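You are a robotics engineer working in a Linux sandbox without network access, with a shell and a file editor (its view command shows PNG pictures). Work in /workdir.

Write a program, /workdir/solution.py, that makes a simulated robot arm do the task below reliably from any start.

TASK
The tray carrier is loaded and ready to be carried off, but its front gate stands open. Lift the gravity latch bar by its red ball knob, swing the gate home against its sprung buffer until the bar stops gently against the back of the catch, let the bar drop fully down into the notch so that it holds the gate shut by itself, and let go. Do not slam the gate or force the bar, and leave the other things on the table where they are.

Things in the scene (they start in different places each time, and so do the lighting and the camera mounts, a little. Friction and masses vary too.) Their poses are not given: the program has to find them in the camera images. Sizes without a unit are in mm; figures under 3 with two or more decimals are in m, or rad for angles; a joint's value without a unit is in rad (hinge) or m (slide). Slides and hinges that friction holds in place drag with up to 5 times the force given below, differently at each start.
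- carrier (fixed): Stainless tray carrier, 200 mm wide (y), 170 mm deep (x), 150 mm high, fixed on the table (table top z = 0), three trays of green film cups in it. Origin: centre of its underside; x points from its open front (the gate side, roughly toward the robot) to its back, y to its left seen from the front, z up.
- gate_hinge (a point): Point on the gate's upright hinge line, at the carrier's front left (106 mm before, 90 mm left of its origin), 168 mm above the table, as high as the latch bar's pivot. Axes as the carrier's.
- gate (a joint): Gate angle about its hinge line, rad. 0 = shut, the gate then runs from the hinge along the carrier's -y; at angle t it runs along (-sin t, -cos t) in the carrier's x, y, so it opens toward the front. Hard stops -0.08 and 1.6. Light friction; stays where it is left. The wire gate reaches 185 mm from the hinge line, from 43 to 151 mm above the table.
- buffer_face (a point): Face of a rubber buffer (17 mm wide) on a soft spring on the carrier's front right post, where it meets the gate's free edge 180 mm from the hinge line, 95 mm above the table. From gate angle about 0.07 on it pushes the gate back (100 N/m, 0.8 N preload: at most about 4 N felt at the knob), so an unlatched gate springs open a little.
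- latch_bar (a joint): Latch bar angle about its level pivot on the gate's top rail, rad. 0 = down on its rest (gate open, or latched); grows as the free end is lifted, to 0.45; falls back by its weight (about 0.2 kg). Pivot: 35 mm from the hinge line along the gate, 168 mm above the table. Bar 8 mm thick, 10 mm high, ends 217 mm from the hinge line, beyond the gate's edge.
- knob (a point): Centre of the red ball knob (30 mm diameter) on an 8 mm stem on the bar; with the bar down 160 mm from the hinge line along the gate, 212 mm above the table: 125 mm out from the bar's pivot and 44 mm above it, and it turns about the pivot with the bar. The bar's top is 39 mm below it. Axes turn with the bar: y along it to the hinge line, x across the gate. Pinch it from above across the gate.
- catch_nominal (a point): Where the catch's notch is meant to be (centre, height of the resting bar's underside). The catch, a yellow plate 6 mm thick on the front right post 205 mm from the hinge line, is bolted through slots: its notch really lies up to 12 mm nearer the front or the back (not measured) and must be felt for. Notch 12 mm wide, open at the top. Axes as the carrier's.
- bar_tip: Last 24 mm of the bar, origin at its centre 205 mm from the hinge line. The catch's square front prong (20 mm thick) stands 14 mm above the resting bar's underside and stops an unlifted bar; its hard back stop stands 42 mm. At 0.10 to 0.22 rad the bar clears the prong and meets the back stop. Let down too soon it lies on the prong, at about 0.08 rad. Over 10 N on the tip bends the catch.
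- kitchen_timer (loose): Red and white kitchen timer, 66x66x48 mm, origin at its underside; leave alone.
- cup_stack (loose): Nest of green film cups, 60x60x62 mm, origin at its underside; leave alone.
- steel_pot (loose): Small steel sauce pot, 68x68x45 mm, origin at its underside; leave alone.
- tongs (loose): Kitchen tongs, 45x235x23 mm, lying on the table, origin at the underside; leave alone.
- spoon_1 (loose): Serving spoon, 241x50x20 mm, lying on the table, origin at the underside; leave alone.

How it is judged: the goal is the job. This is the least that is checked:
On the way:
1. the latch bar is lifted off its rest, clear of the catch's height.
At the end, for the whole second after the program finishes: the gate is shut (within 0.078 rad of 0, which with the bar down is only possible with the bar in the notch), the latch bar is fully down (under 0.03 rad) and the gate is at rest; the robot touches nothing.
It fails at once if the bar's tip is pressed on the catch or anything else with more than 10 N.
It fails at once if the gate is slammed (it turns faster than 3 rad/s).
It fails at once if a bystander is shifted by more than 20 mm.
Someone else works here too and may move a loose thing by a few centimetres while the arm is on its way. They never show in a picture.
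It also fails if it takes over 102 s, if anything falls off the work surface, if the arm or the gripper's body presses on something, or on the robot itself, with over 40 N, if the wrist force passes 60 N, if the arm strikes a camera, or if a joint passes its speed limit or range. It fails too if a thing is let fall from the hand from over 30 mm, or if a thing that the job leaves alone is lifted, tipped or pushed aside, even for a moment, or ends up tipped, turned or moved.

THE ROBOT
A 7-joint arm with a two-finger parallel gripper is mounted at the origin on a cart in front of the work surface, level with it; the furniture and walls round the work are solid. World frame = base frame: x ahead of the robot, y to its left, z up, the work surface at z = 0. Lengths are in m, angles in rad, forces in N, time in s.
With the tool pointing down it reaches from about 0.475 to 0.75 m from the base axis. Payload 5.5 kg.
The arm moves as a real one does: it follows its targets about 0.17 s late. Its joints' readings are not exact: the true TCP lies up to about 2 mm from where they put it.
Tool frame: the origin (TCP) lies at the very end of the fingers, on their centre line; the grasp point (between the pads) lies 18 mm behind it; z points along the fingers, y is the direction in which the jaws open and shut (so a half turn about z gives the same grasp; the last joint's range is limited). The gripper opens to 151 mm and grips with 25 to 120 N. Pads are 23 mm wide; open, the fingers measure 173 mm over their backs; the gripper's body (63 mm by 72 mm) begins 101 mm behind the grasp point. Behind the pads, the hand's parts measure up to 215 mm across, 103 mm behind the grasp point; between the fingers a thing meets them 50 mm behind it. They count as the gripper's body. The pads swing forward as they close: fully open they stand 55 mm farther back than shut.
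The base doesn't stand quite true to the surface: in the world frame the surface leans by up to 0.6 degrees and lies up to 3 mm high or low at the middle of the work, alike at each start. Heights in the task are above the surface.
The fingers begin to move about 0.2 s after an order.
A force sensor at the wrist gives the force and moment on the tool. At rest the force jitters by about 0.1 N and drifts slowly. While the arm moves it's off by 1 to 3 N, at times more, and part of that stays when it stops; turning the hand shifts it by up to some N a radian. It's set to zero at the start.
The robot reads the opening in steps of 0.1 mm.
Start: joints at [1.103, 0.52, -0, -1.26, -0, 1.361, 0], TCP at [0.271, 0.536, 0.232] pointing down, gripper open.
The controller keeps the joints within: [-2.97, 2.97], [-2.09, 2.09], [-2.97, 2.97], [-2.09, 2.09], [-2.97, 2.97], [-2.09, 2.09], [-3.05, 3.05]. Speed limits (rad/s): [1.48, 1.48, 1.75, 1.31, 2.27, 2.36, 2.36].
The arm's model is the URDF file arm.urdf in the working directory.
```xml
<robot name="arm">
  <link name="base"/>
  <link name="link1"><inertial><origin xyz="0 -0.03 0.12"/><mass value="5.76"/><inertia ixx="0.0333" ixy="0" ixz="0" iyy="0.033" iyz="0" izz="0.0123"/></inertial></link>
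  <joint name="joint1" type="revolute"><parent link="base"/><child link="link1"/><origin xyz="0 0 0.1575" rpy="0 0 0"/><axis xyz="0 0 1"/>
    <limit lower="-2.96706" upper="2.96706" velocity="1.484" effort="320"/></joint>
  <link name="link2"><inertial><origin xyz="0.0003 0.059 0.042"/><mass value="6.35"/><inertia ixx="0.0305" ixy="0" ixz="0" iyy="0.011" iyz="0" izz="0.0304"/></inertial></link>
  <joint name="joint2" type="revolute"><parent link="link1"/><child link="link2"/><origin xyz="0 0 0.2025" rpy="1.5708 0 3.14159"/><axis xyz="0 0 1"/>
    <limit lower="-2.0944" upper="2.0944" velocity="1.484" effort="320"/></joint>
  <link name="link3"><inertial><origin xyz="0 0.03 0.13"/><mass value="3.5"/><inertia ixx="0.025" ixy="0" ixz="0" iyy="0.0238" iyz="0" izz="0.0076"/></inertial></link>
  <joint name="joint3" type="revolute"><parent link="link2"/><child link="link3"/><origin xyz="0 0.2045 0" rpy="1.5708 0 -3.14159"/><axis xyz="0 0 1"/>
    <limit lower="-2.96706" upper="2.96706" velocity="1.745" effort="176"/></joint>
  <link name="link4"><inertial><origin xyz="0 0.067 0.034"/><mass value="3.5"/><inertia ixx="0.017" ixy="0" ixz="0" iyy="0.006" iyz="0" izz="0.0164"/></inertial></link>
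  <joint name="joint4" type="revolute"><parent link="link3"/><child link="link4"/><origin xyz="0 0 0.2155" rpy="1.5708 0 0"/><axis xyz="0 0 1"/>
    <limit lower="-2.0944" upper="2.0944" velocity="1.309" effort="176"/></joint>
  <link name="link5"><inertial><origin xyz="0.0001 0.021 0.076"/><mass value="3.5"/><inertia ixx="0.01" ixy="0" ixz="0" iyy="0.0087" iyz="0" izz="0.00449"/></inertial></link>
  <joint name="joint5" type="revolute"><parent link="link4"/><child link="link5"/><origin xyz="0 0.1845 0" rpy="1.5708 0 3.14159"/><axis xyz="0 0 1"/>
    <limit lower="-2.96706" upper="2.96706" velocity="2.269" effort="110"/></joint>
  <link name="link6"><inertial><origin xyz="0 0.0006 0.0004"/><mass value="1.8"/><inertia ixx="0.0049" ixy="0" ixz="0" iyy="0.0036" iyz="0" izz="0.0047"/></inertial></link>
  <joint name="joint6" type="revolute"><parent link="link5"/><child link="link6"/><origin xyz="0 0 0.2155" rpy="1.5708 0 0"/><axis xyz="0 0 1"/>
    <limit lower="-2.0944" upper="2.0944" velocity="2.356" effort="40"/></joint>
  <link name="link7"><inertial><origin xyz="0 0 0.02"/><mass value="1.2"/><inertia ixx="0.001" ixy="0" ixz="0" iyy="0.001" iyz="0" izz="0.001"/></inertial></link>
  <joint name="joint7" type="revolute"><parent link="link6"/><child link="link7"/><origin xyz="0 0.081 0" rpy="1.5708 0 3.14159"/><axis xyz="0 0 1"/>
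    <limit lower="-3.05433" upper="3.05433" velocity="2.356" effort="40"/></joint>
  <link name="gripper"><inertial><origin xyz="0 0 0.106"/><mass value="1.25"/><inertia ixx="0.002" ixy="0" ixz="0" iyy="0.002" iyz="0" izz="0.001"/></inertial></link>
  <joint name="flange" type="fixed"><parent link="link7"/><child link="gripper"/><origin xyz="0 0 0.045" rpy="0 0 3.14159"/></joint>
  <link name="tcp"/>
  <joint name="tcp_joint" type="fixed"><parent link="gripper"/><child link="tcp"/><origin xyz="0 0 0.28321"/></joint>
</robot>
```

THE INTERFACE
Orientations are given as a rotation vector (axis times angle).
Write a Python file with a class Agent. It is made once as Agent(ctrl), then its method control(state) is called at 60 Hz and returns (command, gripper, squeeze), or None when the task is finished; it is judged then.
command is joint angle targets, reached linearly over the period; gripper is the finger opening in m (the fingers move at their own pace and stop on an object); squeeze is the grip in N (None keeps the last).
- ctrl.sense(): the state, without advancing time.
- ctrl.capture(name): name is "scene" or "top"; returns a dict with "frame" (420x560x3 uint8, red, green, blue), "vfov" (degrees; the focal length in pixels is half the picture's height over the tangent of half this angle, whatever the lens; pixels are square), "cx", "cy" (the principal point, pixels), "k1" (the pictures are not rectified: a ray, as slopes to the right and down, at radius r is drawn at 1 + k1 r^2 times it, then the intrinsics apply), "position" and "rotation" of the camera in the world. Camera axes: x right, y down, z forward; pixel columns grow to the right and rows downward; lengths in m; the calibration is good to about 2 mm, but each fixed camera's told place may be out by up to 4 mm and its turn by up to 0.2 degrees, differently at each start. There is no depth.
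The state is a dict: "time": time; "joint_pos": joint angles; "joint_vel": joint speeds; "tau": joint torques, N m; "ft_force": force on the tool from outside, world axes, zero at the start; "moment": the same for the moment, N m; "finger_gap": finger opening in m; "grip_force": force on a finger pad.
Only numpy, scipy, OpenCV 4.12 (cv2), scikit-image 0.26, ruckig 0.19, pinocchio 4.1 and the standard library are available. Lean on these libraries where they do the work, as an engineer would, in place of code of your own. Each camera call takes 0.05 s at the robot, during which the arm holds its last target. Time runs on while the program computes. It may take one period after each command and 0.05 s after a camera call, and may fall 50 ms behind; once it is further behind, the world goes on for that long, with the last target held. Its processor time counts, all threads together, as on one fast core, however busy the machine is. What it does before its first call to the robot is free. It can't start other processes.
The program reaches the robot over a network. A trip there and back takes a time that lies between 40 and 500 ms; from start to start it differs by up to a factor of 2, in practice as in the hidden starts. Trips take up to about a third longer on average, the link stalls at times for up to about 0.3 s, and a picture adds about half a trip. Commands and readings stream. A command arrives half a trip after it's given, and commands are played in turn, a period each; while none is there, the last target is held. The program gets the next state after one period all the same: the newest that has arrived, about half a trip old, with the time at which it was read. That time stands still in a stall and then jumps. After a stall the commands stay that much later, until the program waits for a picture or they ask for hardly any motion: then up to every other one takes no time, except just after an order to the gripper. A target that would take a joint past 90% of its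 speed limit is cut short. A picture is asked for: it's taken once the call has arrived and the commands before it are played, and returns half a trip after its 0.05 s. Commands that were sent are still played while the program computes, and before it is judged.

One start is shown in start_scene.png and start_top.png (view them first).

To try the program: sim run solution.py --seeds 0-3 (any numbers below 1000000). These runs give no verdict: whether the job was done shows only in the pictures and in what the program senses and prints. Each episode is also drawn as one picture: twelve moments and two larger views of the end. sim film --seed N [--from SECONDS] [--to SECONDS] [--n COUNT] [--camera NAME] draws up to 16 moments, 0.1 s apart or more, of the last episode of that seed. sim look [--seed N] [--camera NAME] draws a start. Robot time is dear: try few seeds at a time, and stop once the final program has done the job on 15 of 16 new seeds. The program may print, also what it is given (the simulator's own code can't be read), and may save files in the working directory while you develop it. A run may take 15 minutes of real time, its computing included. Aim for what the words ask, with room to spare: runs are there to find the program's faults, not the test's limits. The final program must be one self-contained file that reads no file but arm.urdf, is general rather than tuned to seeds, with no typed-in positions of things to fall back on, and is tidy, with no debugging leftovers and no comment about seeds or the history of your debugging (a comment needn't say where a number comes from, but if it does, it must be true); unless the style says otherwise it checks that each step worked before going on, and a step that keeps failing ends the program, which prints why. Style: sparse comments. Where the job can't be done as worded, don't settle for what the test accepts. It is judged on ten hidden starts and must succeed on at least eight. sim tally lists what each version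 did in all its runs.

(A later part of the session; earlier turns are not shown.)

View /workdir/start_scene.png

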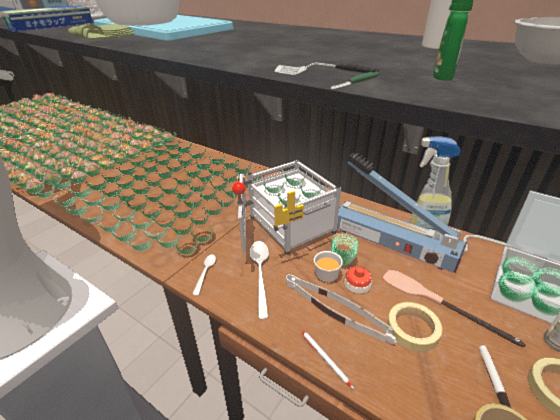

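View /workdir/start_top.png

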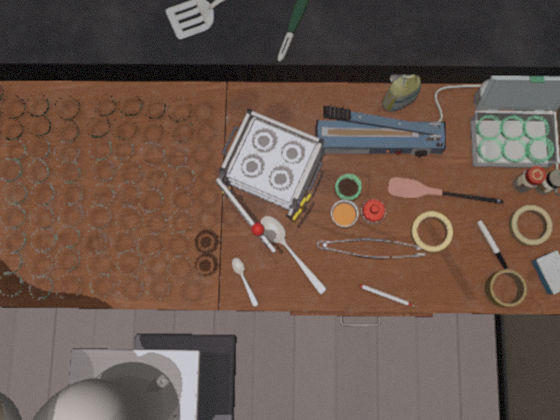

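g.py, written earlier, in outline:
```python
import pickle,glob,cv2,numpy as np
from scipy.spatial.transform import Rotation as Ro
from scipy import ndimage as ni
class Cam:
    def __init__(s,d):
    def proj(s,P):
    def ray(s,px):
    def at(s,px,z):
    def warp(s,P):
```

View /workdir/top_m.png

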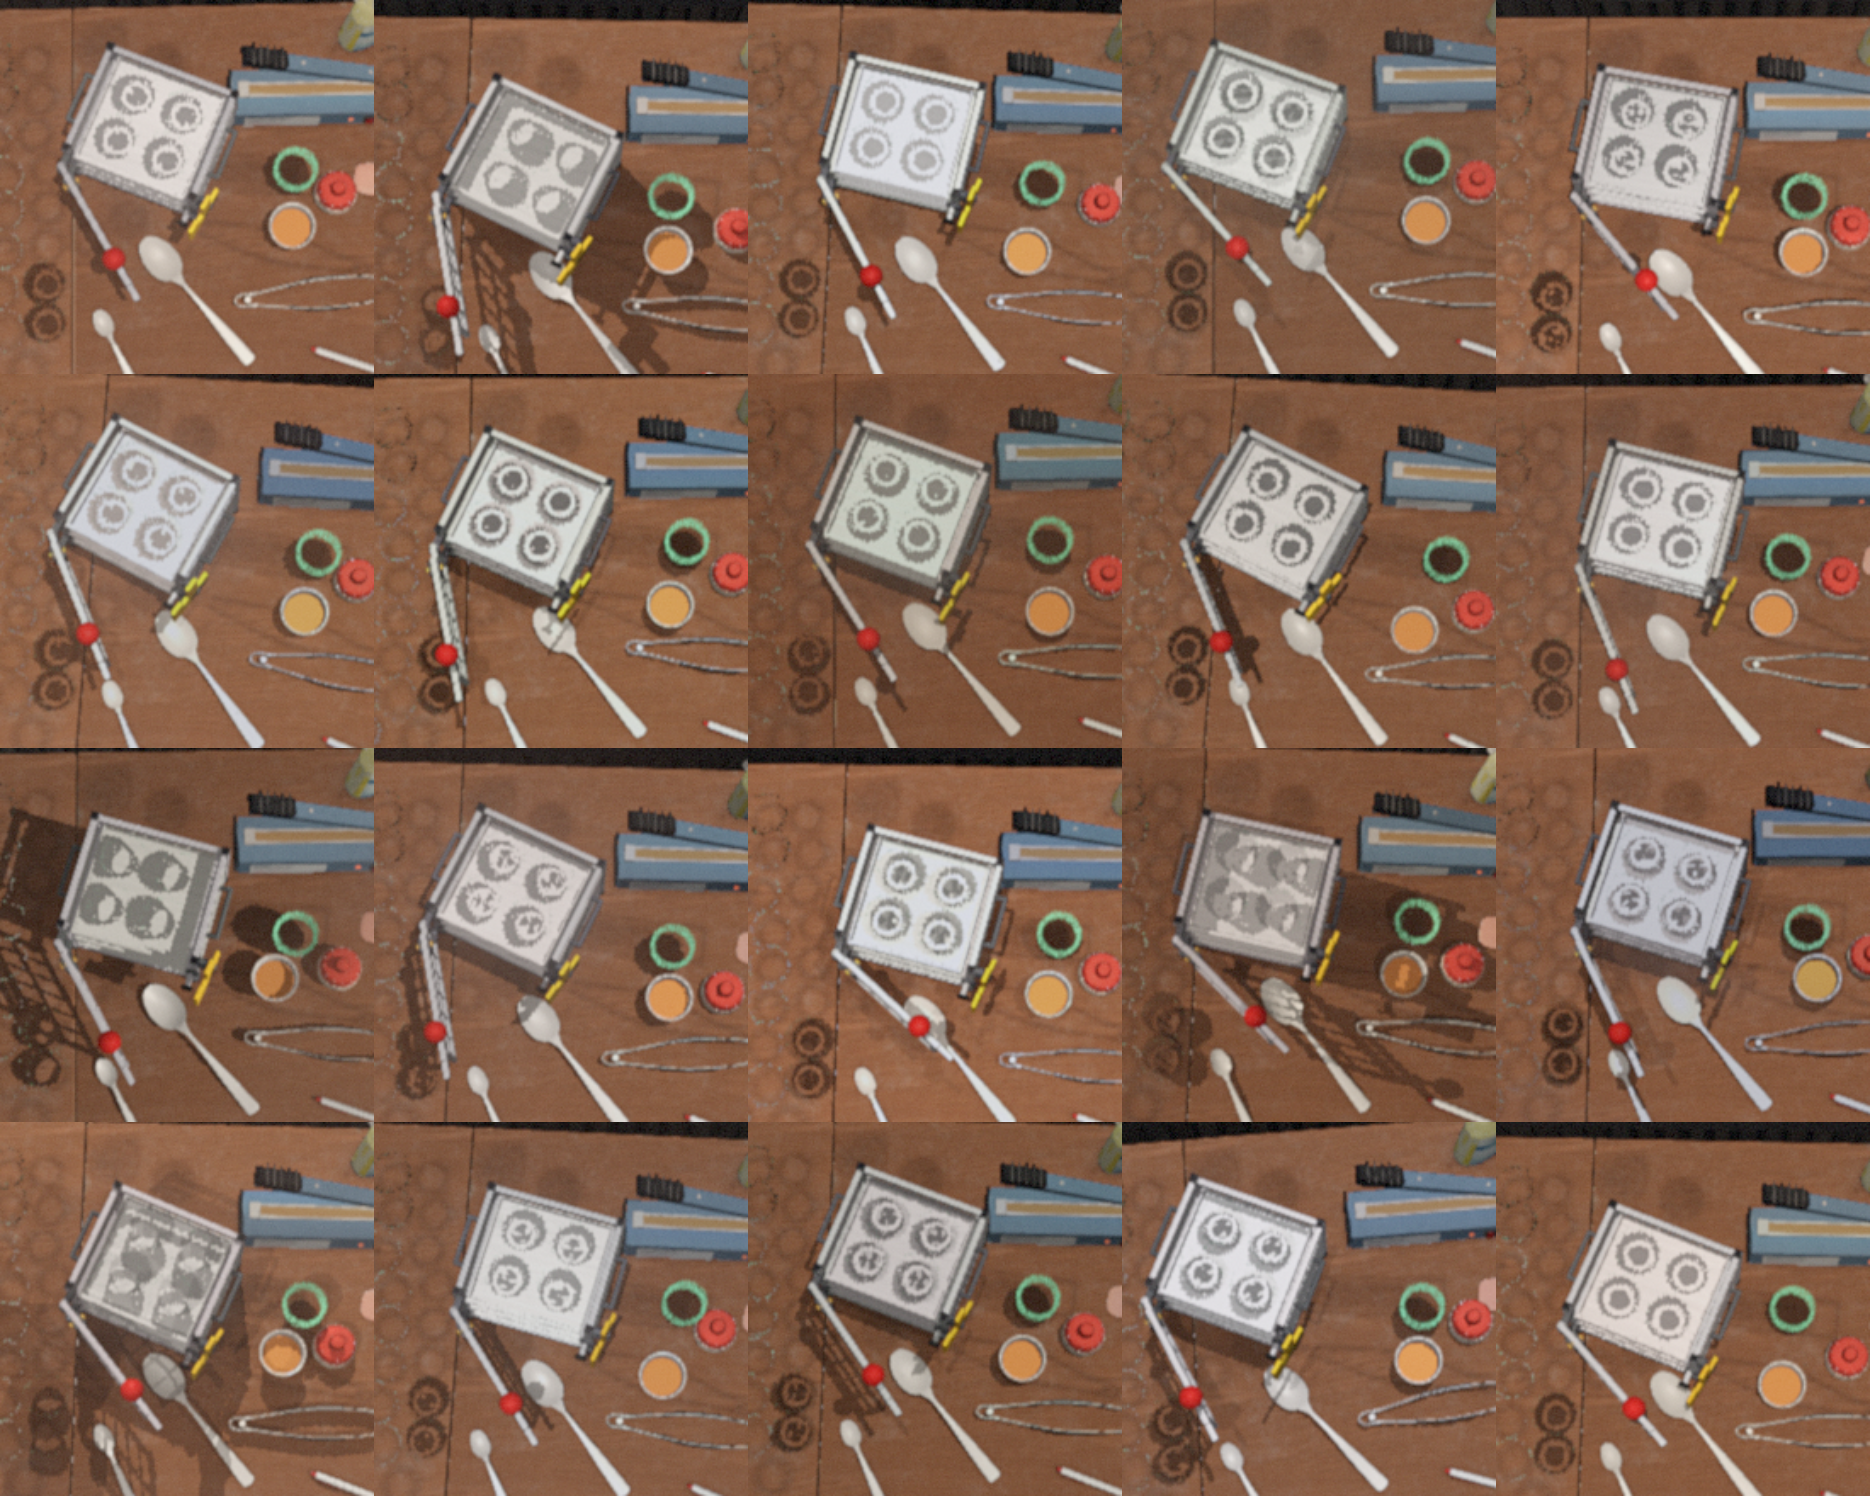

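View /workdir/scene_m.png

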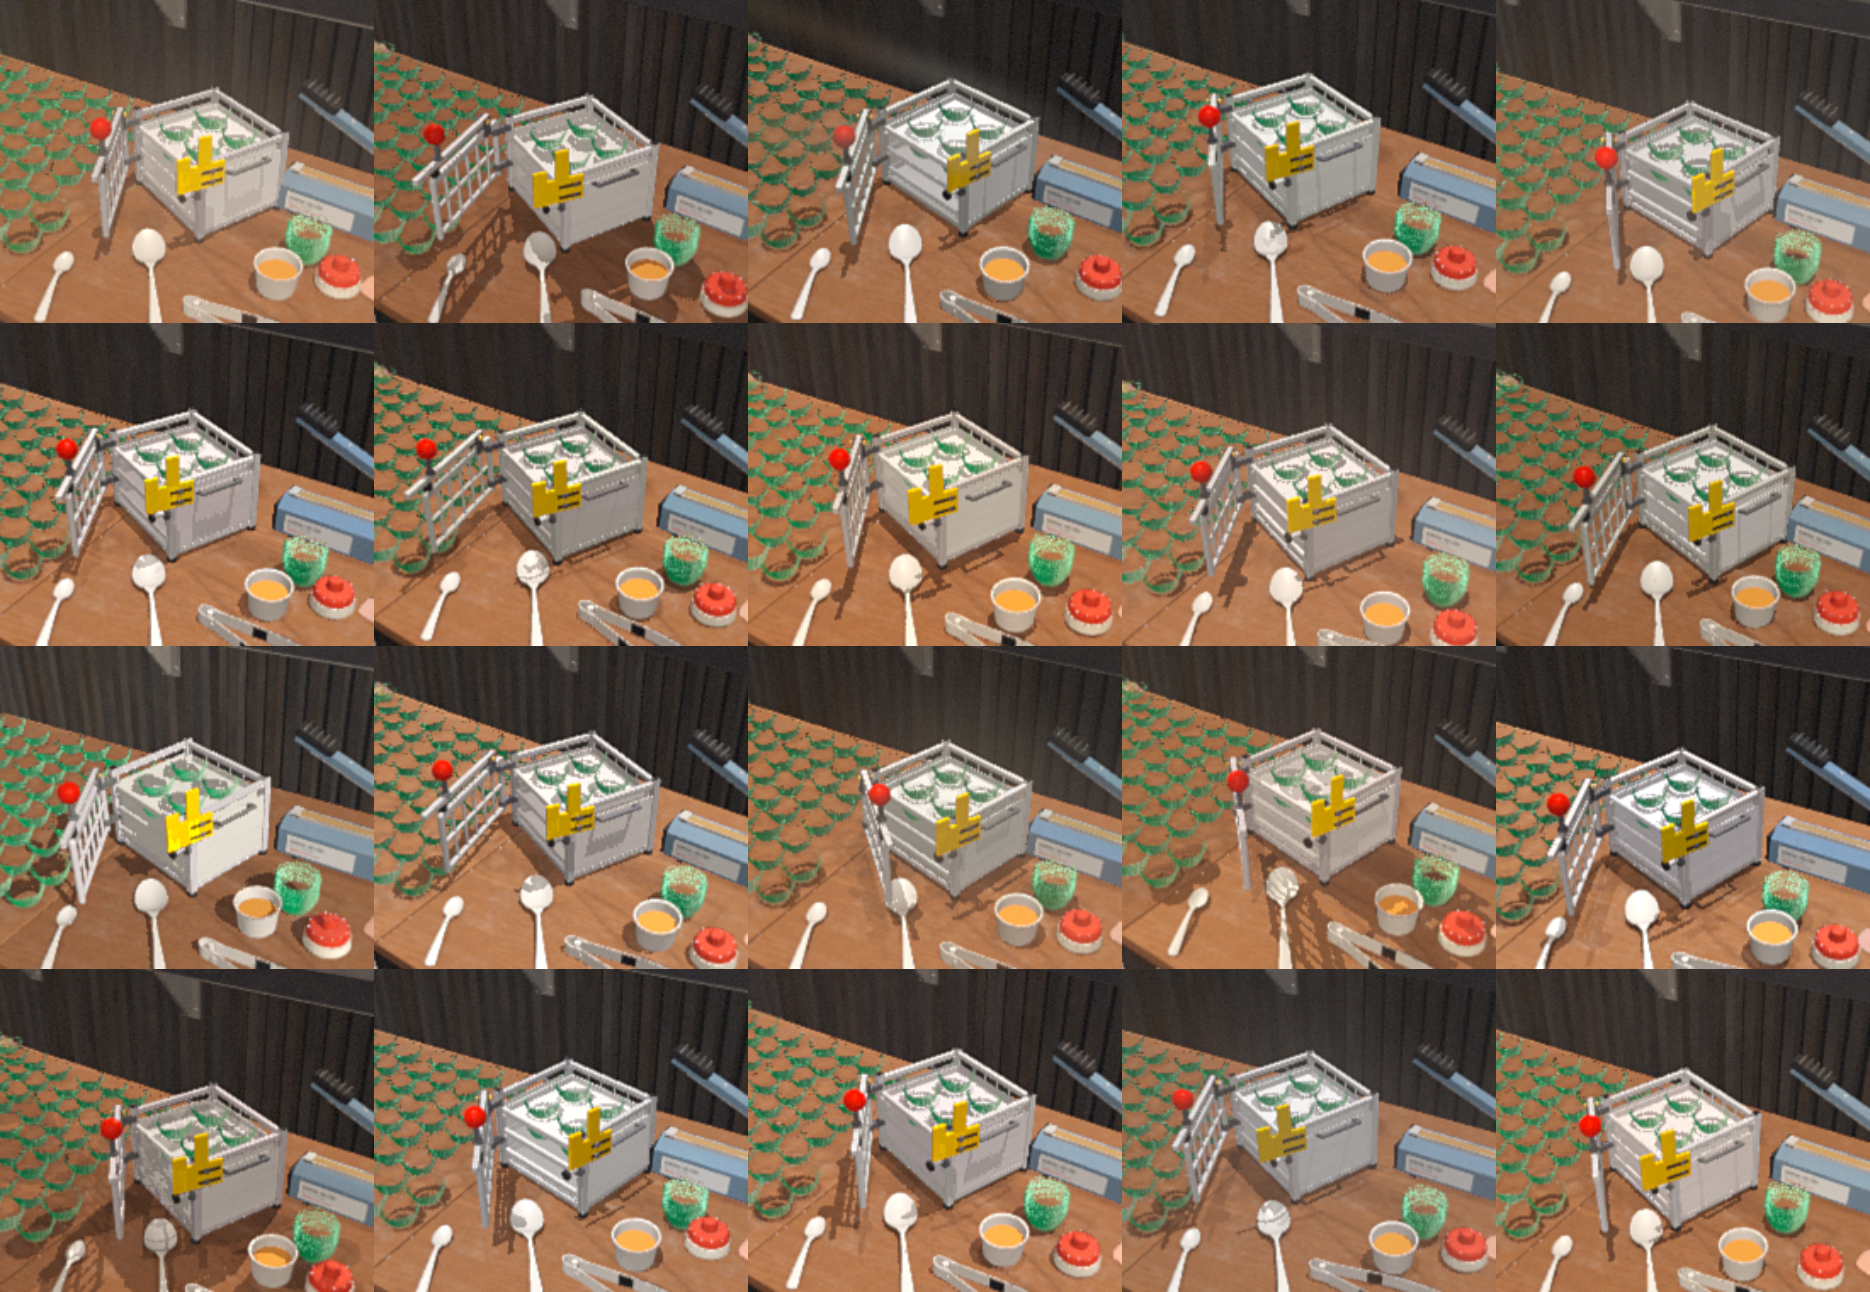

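```bash
cd /workdir; cat > g2.py <<'E'
from g import *
out=[]
for f in sorted(glob.glob('data/c*.pkl')):
    d=pickle.load(open(f,'rb'));T=Cam(d['top']);S=Cam(d['scene'])
    ks=[];ys=[]
    for c in (T,S):
        r,g,b=np.moveaxis(c.im,2,0)
        B=blobs((r>2.8*np.maximum(g,b))&(r>70)); ks.append(min(B,key=lambda x:x[0][0])[0])
        m=(np.minimum(r,g)>2.5*b)&(g>.7*r)&(r>g*.95)&(r>80); ys.append(m)
    K=T.at(ks[0],.214); S.p=S.p+K-S.at(ks[1],.214)
    P=np.array([T.at(p[::-1],.17) for p in np.argwhere(ys[0])]);C=np.median(P,0);P=P[np.linalg.norm(P-C,axis=1)<.05]
    u=np.linalg.svd(P-P.mean(0))[2][0];u*=np.sign(u[0]);C=P.mean(0);n=np.array([-u[1],u[0],0]);print(np.degrees(np.arctan2(u[1],u[0])))
    z,x=np.meshgrid(np.linspace(.22,.10,720),np.linspace(-.06,.06,720),indexing='ij')
    W=C*[1,1,0]-.002*n+x[...,None]*u+(z[...,None]+.002)*[0,0,1]
    im=np.clip(S.warp(W),0,255).astype(np.uint8)
    im[::60]=(0,0,255);im[:,::60]=(0,0,255);out.append(im)
cv2.imwrite('o.png',np.vstack([np.hstack(out[:2]),np.hstack(out[2:])])[...,::-1])
E
python3 g2.py
```

View /workdir/o.png

```text
-17.91705654626316
-32.08991048236491
-31.676897538854206
-26.20999526928531
```

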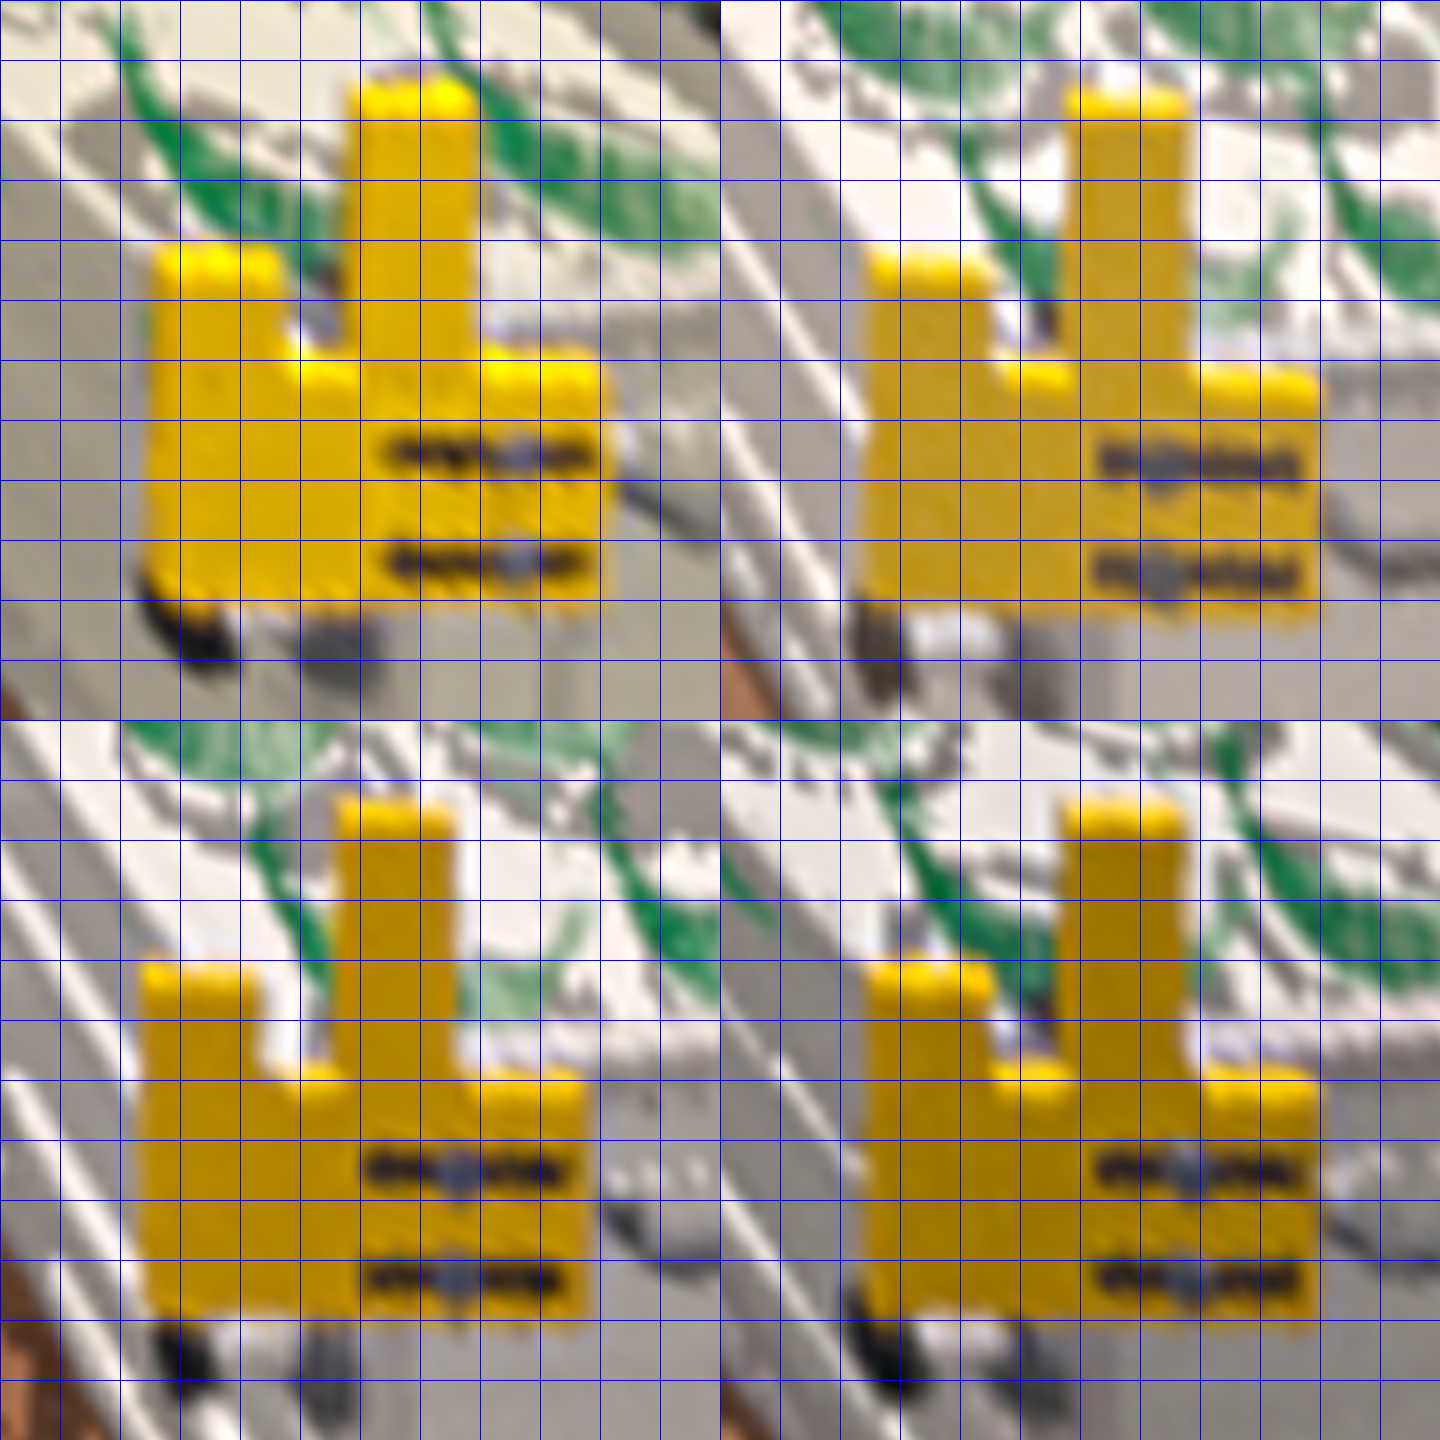

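```bash
cd /workdir; cat > solution.py <<'E'
"""Shut the tray carrier's gate and drop its gravity latch into the catch."""
import itertools
import os
from collections import deque

import cv2
import numpy as np
import pinocchio as pin
from ruckig import InputParameter, Ruckig, Trajectory
from scipy.optimize import least_squares
from scipy.spatial.transform import Rotation
from skimage.measure import find_contours

DT = 1 / 60
UP = np.array([0.0, 0.0, 1.0])

PIVOT_OUT, PIVOT_Z = 0.035, 0.168
KNOB_OUT, KNOB_UP, KNOB_RADIUS = 0.125, 0.044, 0.015
KNOB_ARM = PIVOT_OUT + KNOB_OUT
CATCH_ARM, CATCH_HALF = 0.205, 0.003
PLAY = 0.002  # to each side of a bar in the middle of the notch
# Plate, prong and back stop: (x range from the notch's centre, z range).
CATCH_PARTS = [((-0.026, 0.048), (0.119, 0.159)),
               ((-0.026, -0.006), (0.119, 0.177)),
               ((0.006, 0.026), (0.119, 0.205))]

LIFT = 0.16
GRASP_DEPTH = 0.018
HOVER = 0.09
OPEN, SHUT, GRIP = 0.07, 0.02, 25.0


class Failure(Exception):
    pass


def turn(axis, angle):
    return Rotation.from_rotvec(np.asarray(axis) * angle).as_matrix()


def gate_axes(heading):
    """Columns: the way the gate shuts, along it to the hinge, up. Heading = carrier yaw - gate angle."""
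    return turn(UP, heading)


def knob_pose(hinge, heading, bar):
    gate = gate_axes(heading)
    axes = gate @ turn([-1.0, 0.0, 0.0], bar)
    return hinge + gate @ [0, -PIVOT_OUT, PIVOT_Z] + axes @ [0, -KNOB_OUT, KNOB_UP], axes


class View:
    def __init__(self, shot):
        r, g, b = np.moveaxis(shot["frame"].astype(np.float32), 2, 0)
        self.red = r - 1.5 * g + 0.5 * b
        self.red[(g > 0.75 * r) & (self.red > 50)] = 50
        self.yellow = np.minimum(r, g) - b - 0.5 * np.maximum(r - g - 40, 0)
        self.focal = r.shape[0] / 2 / np.tan(np.radians(shot["vfov"]) / 2)
        self.centre = np.array([shot["cx"], shot["cy"]])
        self.k1 = shot["k1"]
        self.position = np.asarray(shot["position"], float)
        self.axes = Rotation.from_rotvec(shot["rotation"]).as_matrix()

    def project(self, points):
        local = (points - self.position) @ self.axes
        slopes = local[..., :2] / local[..., 2:]
        return self.centre + self.focal * slopes * (1 + self.k1 * (slopes ** 2).sum(-1, keepdims=True))

    def at_height(self, pixel, z):
        drawn = slopes = (pixel - self.centre) / self.focal
        for _ in range(4):
            slopes = drawn / (1 + self.k1 * slopes @ slopes)
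        ray = self.axes @ np.append(slopes, 1)
        return self.position + ray * (z - self.position[2]) / ray[2]

    def pixels_per_metre(self, point):
        return self.focal / ((point - self.position) @ self.axes[:, 2])

    @staticmethod
    def outlines(score, threshold):
        """Sub-pixel outer outlines of the patches above the threshold, at half their contrast."""
        count, labels, stats, _ = cv2.connectedComponentsWithStats((score > threshold).astype(np.uint8))
        found = []
        for i in range(1, count):
            x, y, w, h, area = stats[i]
            if not 25 <= area <= 2000 or min(x, y) < 4:
                continue
            window = np.s_[y - 4:y + h + 4, x - 4:x + w + 4]
            patch, inside = score[window], labels[window] == i
            near = cv2.dilate(inside.astype(np.uint8), np.ones((5, 5), np.uint8)) > 0
            around = np.median(patch[~near])
            level = (np.percentile(patch[inside], 65) + around) / 2
            contours = find_contours(np.where(near, patch, around), level)
            if contours:
                found.append(max(contours, key=len)[:, ::-1] + [x - 4, y - 4])
        return found

    def balls(self):
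        """(centre, radius) in pixels of each round red patch."""
        found = []
        for outline in self.outlines(self.red, 100):
            def misfit(c):
                return np.linalg.norm(outline - c[:2], axis=1) - c[2]
            start = np.append(outline.mean(0), np.sqrt(outline.var(0).sum()))
            fit = least_squares(misfit, start, loss="soft_l1", f_scale=0.3)
            if np.std(fit.fun) < 0.1 * fit.x[2]:
                found.append((fit.x[:2], fit.x[2]))
        return found

    def outside_catch(self, pixels, notch, yaw):
        """Signed distance of the pixels from the catch's silhouette."""
        axes, distances = turn(UP, yaw), []
        for xs, zs in CATCH_PARTS:
            corners = np.array(list(itertools.product(xs, (-CATCH_HALF, CATCH_HALF), zs)))
            drawn = self.project(notch + corners @ axes.T)
            hull = drawn[cv2.convexHull(drawn.astype(np.float32), returnPoints=False).ravel()]
            sides = np.roll(hull, -1, axis=0) - hull
            normals = sides[:, ::-1] * [1, -1] / np.linalg.norm(sides, axis=1, keepdims=True)
            distances.append((pixels @ normals.T - (hull * normals).sum(1)).max(1))
        return np.min(distances, axis=0)


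def find_knob(views):
    pairs = []
    for balls in itertools.product(*(view.balls() for view in views)):
        points = [view.at_height(centre, PIVOT_Z + KNOB_UP) for view, (centre, _) in zip(views, balls)]
        sizes = [radius / view.pixels_per_metre(p) for view, (_, radius), p in zip(views, balls, points)]
        apart = np.linalg.norm(points[0] - points[1])
        if apart < 0.035 and np.allclose(sizes, KNOB_RADIUS, atol=0.004):
            pairs.append((apart, points[0], [centre for centre, _ in balls]))
    if not pairs:
        raise Failure("no red knob in the pictures")
    return min(pairs, key=lambda pair: pair[0])[1:]


def find_catch(views, knob):
    pairs = []
    for outlines in itertools.product(*(view.outlines(view.yellow, 75) for view in views)):
        points = [view.at_height(outline.mean(0), 0.16) for view, outline in zip(views, outlines)]
        apart = np.linalg.norm(points[0] - points[1])
        if apart < 0.05 and np.linalg.norm(points[0] - knob) < 0.32 and min(map(len, outlines)) > 45:
            pairs.append((apart, points[0], outlines))
    if not pairs:
        raise Failure("no yellow catch in the pictures")
    return min(pairs, key=lambda pair: pair[0])[1:]


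class Carrier:
    """Hinge, gate and catch, fitted to the knob and the catch's silhouette in both views."""

    def __init__(self, top, scene):
        views = (top, scene)
        knob, knob_pixels = find_knob(views)
        catch, outlines = find_catch(views, knob)

        chord = (catch - knob)[:2]
        length = np.linalg.norm(chord)
        at_knob = np.arccos(np.clip((KNOB_ARM ** 2 + length ** 2 - CATCH_ARM ** 2) / (2 * KNOB_ARM * length), -1, 1))
        heading = np.arctan2(chord[1], chord[0]) + at_knob - np.pi / 2
        hinge = knob * [1, 1, 0] + KNOB_ARM * gate_axes(heading)[:, 1]
        yaw = np.arctan2(*(hinge - catch)[1::-1]) - np.pi / 2 - 0.05

        def misfit(p):
            hinge, heading, yaw, offset, shifts, swell = p[:3], p[3], p[4], p[5], p[6:12].reshape(2, 3), p[12:]
            notch = hinge + turn(UP, yaw) @ [offset, -CATCH_ARM, 0]
            ball = knob_pose(hinge, heading, 0)[0]
            rows = [shifts.ravel() / 0.0035, [hinge[2] / 0.003, offset / 0.012], swell / 0.3]
            for view, pixel, outline, shift, grown in zip(views, knob_pixels, outlines, shifts, swell):
                rows.append((view.project(ball + shift) - pixel) / 0.15)
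                rows.append((view.outside_catch(outline, notch + shift, yaw) - grown) / 0.6)
            return np.concatenate(rows)

        scale = [0.001] * 3 + [0.01] * 2 + [0.001] * 7 + [0.3] * 2
        fit = least_squares(misfit, np.r_[hinge, heading, yaw, np.zeros(9)], x_scale=scale,
                            loss="soft_l1", f_scale=1.5, max_nfev=40, ftol=1e-5)
        self.hinge, self.heading, self.yaw, offset = fit.x[:3], *fit.x[3:6]
        self.scene_shift = fit.x[9:12]
        self.latched = self.yaw + offset / CATCH_ARM
        self.fit = fit  # DEV
        if np.sqrt(np.mean(fit.fun ** 2)) > 1.5 or abs(offset) > 0.025:
            raise Failure("the knob and the catch do not fit the carrier's shape")

    def read_knob(self, scene, heading):
        """Gate heading and bar angle from the knob in a later scene picture."""
        def drawn(p):
            return scene.project(knob_pose(self.hinge, *p)[0] + self.scene_shift)
        start = [heading, 0.0]
        centres = [c for c, _ in scene.balls() if np.linalg.norm(c - drawn(start)) < 25]
        if not centres:
            raise Failure("the knob is not where it should be")
        centre = min(centres, key=lambda c: np.linalg.norm(c - drawn(start)))
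        return least_squares(lambda p: drawn(p) - centre, start).x


class Arm:
    """Kinematics, with the third joint held where it is."""
    FREE = [0, 1, 3, 4, 5, 6]

    def __init__(self):
        here = os.path.join(os.path.dirname(os.path.abspath(__file__)), "arm.urdf")
        self.model = pin.buildModelFromUrdf(here if os.path.exists(here) else "arm.urdf")
        self.data = self.model.createData()
        self.tcp = self.model.getFrameId("tcp")

    def forward(self, q):
        pin.framesForwardKinematics(self.model, self.data, q)
        pose = self.data.oMf[self.tcp]
        return pose.translation.copy(), pose.rotation.copy()

    def inverse(self, position, axes, q):
        q = q.copy()
        for _ in range(100):
            now, now_axes = self.forward(q)
            error = np.r_[position - now, pin.log3(axes @ now_axes.T)]
            if np.abs(error).max() < 1e-7 and np.all(np.abs(q) < self.model.upperPositionLimit - 0.05):
                return q
            jacobian = pin.computeFrameJacobian(self.model, self.data, q, self.tcp, pin.LOCAL_WORLD_ALIGNED)
            step = np.linalg.lstsq(jacobian[:, self.FREE], error, rcond=None)[0]
            q[self.FREE] += step / max(1.0, np.abs(step).max() / 0.3)
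        raise Failure("the knob is out of reach")


def profile(start, goal, speed, acceleration):
    """Points of a jerk-limited move, one for each period."""
    start, goal = np.atleast_1d(start), np.atleast_1d(goal)
    n = len(start)
    move, path = InputParameter(n), Trajectory(n)
    move.current_position, move.target_position = start.tolist(), goal.tolist()
    move.max_velocity = np.broadcast_to(speed, n).tolist()
    move.max_acceleration = [acceleration] * n
    move.max_jerk = [4 * acceleration] * n
    Ruckig(n).calculate(move, path)
    for t in np.arange(DT, path.duration + DT, DT):
        yield np.array(path.at_time(min(t, path.duration))[0])

#AGENT
E
cat > tp.py <<'E'
import pickle,glob,time,sys
from solution import *
out=[]
for f in sorted(glob.glob('data/c*.pkl')):
    d=pickle.load(open(f,'rb'))
  
    for k in ('top','top2'):
        if k not in d: continue
        t=time.process_time();T,S=View(d[k]),View(d['scene']);c=Carrier(T,S);x=c.fit.x
        print(f,np.round(x[:3]*1e3,1),np.round(x[3:5],3),np.round(x[5:12]*1e3,1),np.round(x[12:],2),'lat %.3f rms %.2f t %.2f'%(c.latched,np.sqrt(np.mean(c.fit.fun**2)),time.process_time()-t),c.read_knob(S,c.heading+.05).round(3))
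    xx,yy=np.meshgrid(np.linspace(.03,-.03,180),np.linspace(.02,-.24,780),indexing='ij')
    P=c.hinge+x[6:9]+np.dstack([xx,yy,0*xx+.173])@gate_axes(c.heading).T
    u=T.project(P).astype(np.float32);a=cv2.remap(d['top']['frame'],u[...,0],u[...,1],cv2.INTER_CUBIC);a[90,::4]=(0,0,255);a[::4,60]=(0,0,255);a[::4,60+651]=(0,0,255)
    xx,yy=np.meshgrid(np.linspace(.21,.15,180),np.linspace(.1,-.16,780),indexing='ij')
    P=c.hinge+x[6:9]+np.dstack([xx,yy-.04,0*xx+.15])@gate_axes(c.yaw).T
    u=T.project(P).astype(np.float32);b=cv2.remap(d['top']['frame'],u[...,0],u[...,1],cv2.INTER_CUBIC);b[57,::4]=(0,0,255)
    out.append(np.hstack([a,b]))
cv2.imwrite('o.png',np.vstack(out[-10:])[...,::-1])
E
python3 tp.py
```

View /workdir/o.png

```text
Traceback (most recent call last):
  File "/workdir/tp.py", line 9, in <module>
    t=time.process_time();T,S=View(d[k]),View(d['scene']);c=Carrier(T,S);x=c.fit.x
                                                            ~~~~~~~^^^^^
  File "/workdir/solution.py", line 181, in __init__
    raise Failure("the knob and the catch do not fit the carrier's shape")
solution.Failure: the knob and the catch do not fit the carrier's shape
```

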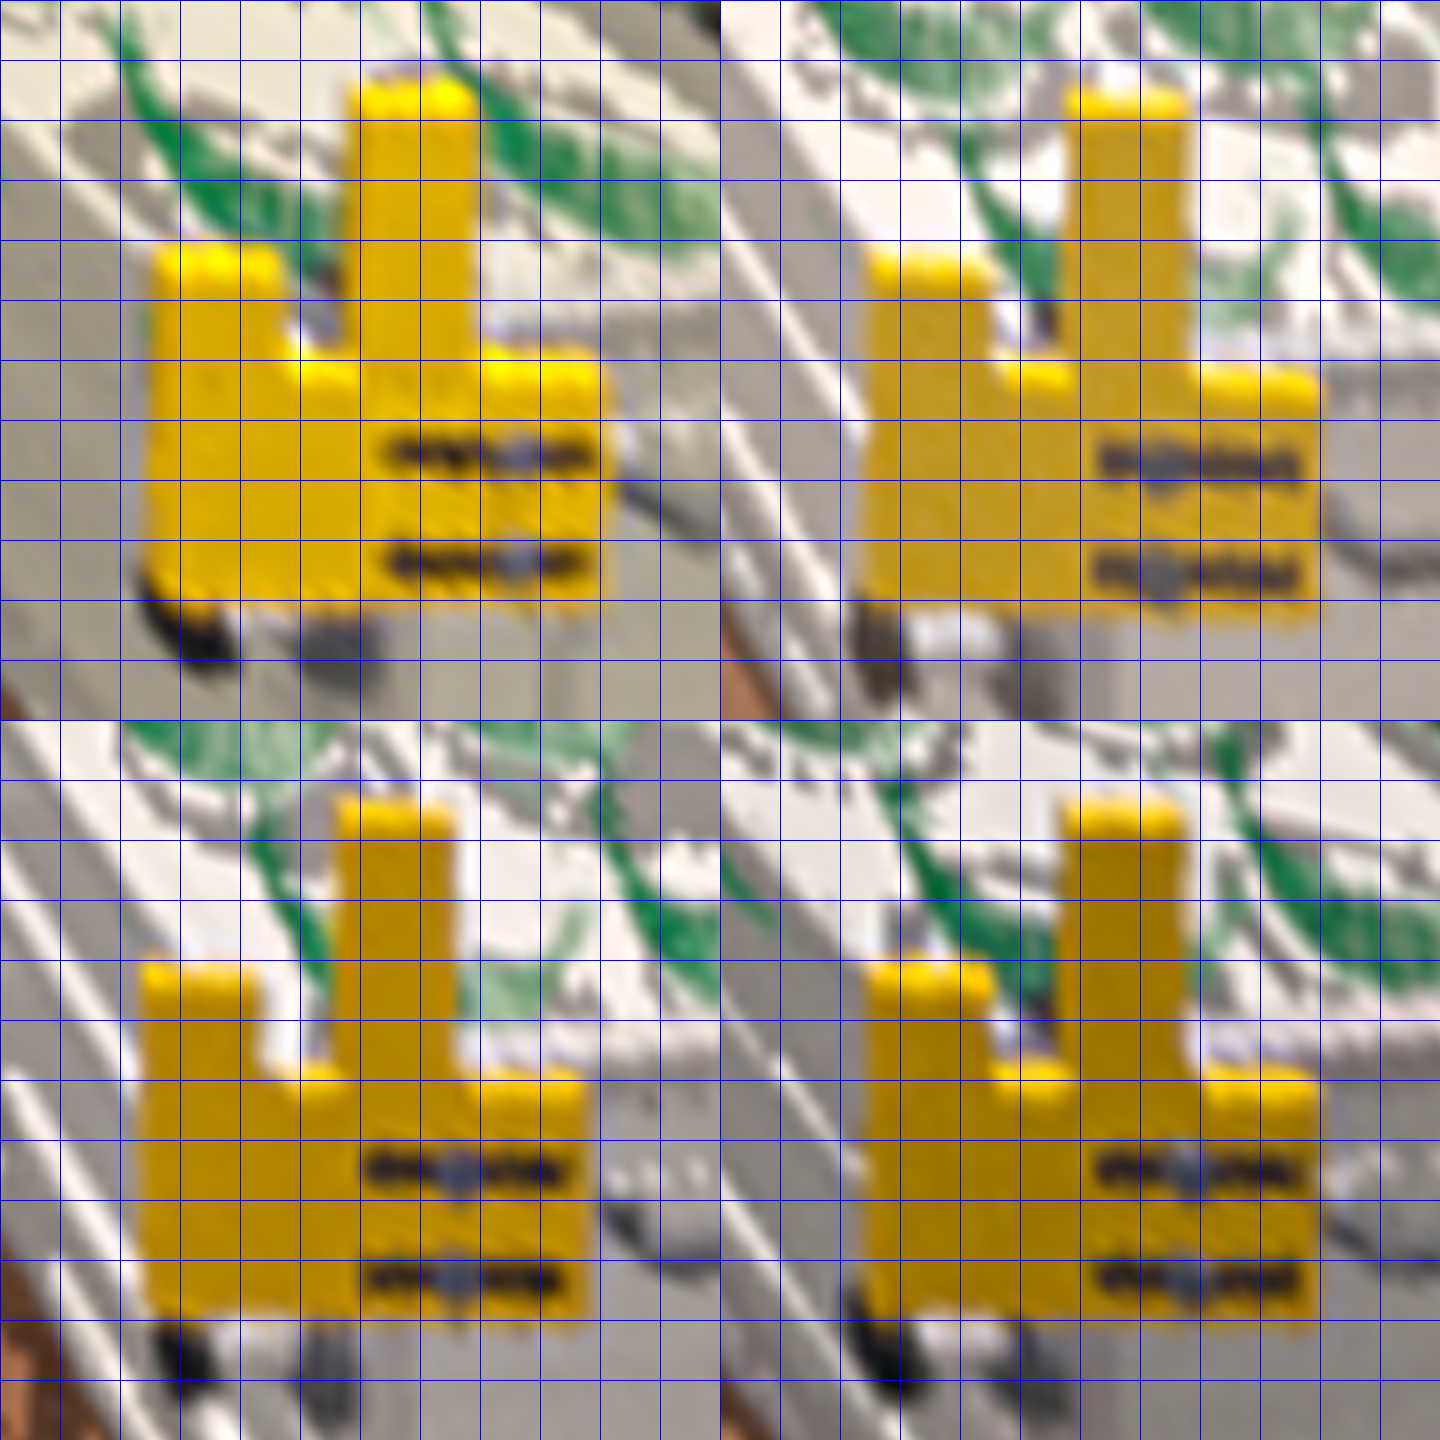

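```bash
cd /workdir; cat > dbg.py <<'E'
import pickle,glob,sys
from solution import *
out=[]
for f in sorted(glob.glob('data/c*.pkl'))[:4]:
    d=pickle.load(open(f,'rb'));V=View(d['top']),View(d['scene'])
    c=Carrier.__new__(Carrier)
    try:c.__init__(*V)
    except Failure as e:print(e)
    x=c.fit.x;print(x.round(4),np.sqrt(np.mean(c.fit.fun**2)),c.fit.nfev)
    k,kp=find_knob(V);C,ol=find_catch(V,k)
    row=[]
    for v,n,o,sh in zip(V,('top','scene'),ol,(x[6:9],x[9:12])):
        o0=(o.mean(0)-25).astype(int);im=cv2.resize(d[n]['frame'][o0[1]:o0[1]+50,o0[0]:o0[0]+50],None,fx=8,fy=8,interpolation=cv2.INTER_NEAREST)
        g=np.dstack(np.meshgrid(np.arange(400),np.arange(400))).reshape(-1,2)
        D=v.outside_catch((g+.5)/8-.5+o0,c.hinge+turn(UP,c.yaw)@[x[5],-.205,0]+sh,c.yaw).reshape(400,400)
        im[np.abs(D)<.08]=(255,0,0)
        for p in o:cv2.circle(im,tuple(((p-o0+.5)*8).astype(int).tolist()),2,(0,0,255),-1)
        row.append(im)
    out.append(np.vstack(row))
cv2.imwrite('o.png',np.hstack(out)[...,::-1])
E
python3 dbg.py
```

View /workdir/o.png

```text
the knob and the catch do not fit the carrier's shape
[ 5.209e-01 -1.734e-01  1.100e-03 -8.724e-01 -2.961e-01  2.510e-02
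 -2.200e-03  1.900e-03  1.400e-03  2.200e-03 -1.900e-03  1.000e-04
 -4.923e-01 -5.298e-01] 1.3081148389424584 9
the knob and the catch do not fit the carrier's shape
[ 5.6070e-01 -1.9510e-01  1.7000e-03 -1.1303e+00 -5.8560e-01  4.2100e-02
  9.0000e-04 -5.0000e-04  1.6000e-03 -9.0000e-04  5.0000e-04  6.0000e-04
 -2.1970e-01 -5.6460e-01] 1.3765242046360529 13
the knob and the catch do not fit the carrier's shape
[ 5.401e-01 -1.929e-01  1.300e-03 -9.735e-01 -5.495e-01  3.460e-02
  3.000e-03 -1.000e-03  1.600e-03 -3.000e-03  1.000e-03  2.000e-04
 -7.235e-01 -6.975e-01] 1.3636627272653068 12
the knob and the catch do not fit the carrier's shape
[ 5.5360e-01 -2.0570e-01  1.1000e-03 -1.1304e+00 -4.4170e-01  2.8700e-02
  5.0000e-04 -1.8000e-03  3.0000e-04 -5.0000e-04  1.8000e-03  1.3000e-03
 -3.1050e-01 -8.7970e-01] 2.9493057218053607 17
```

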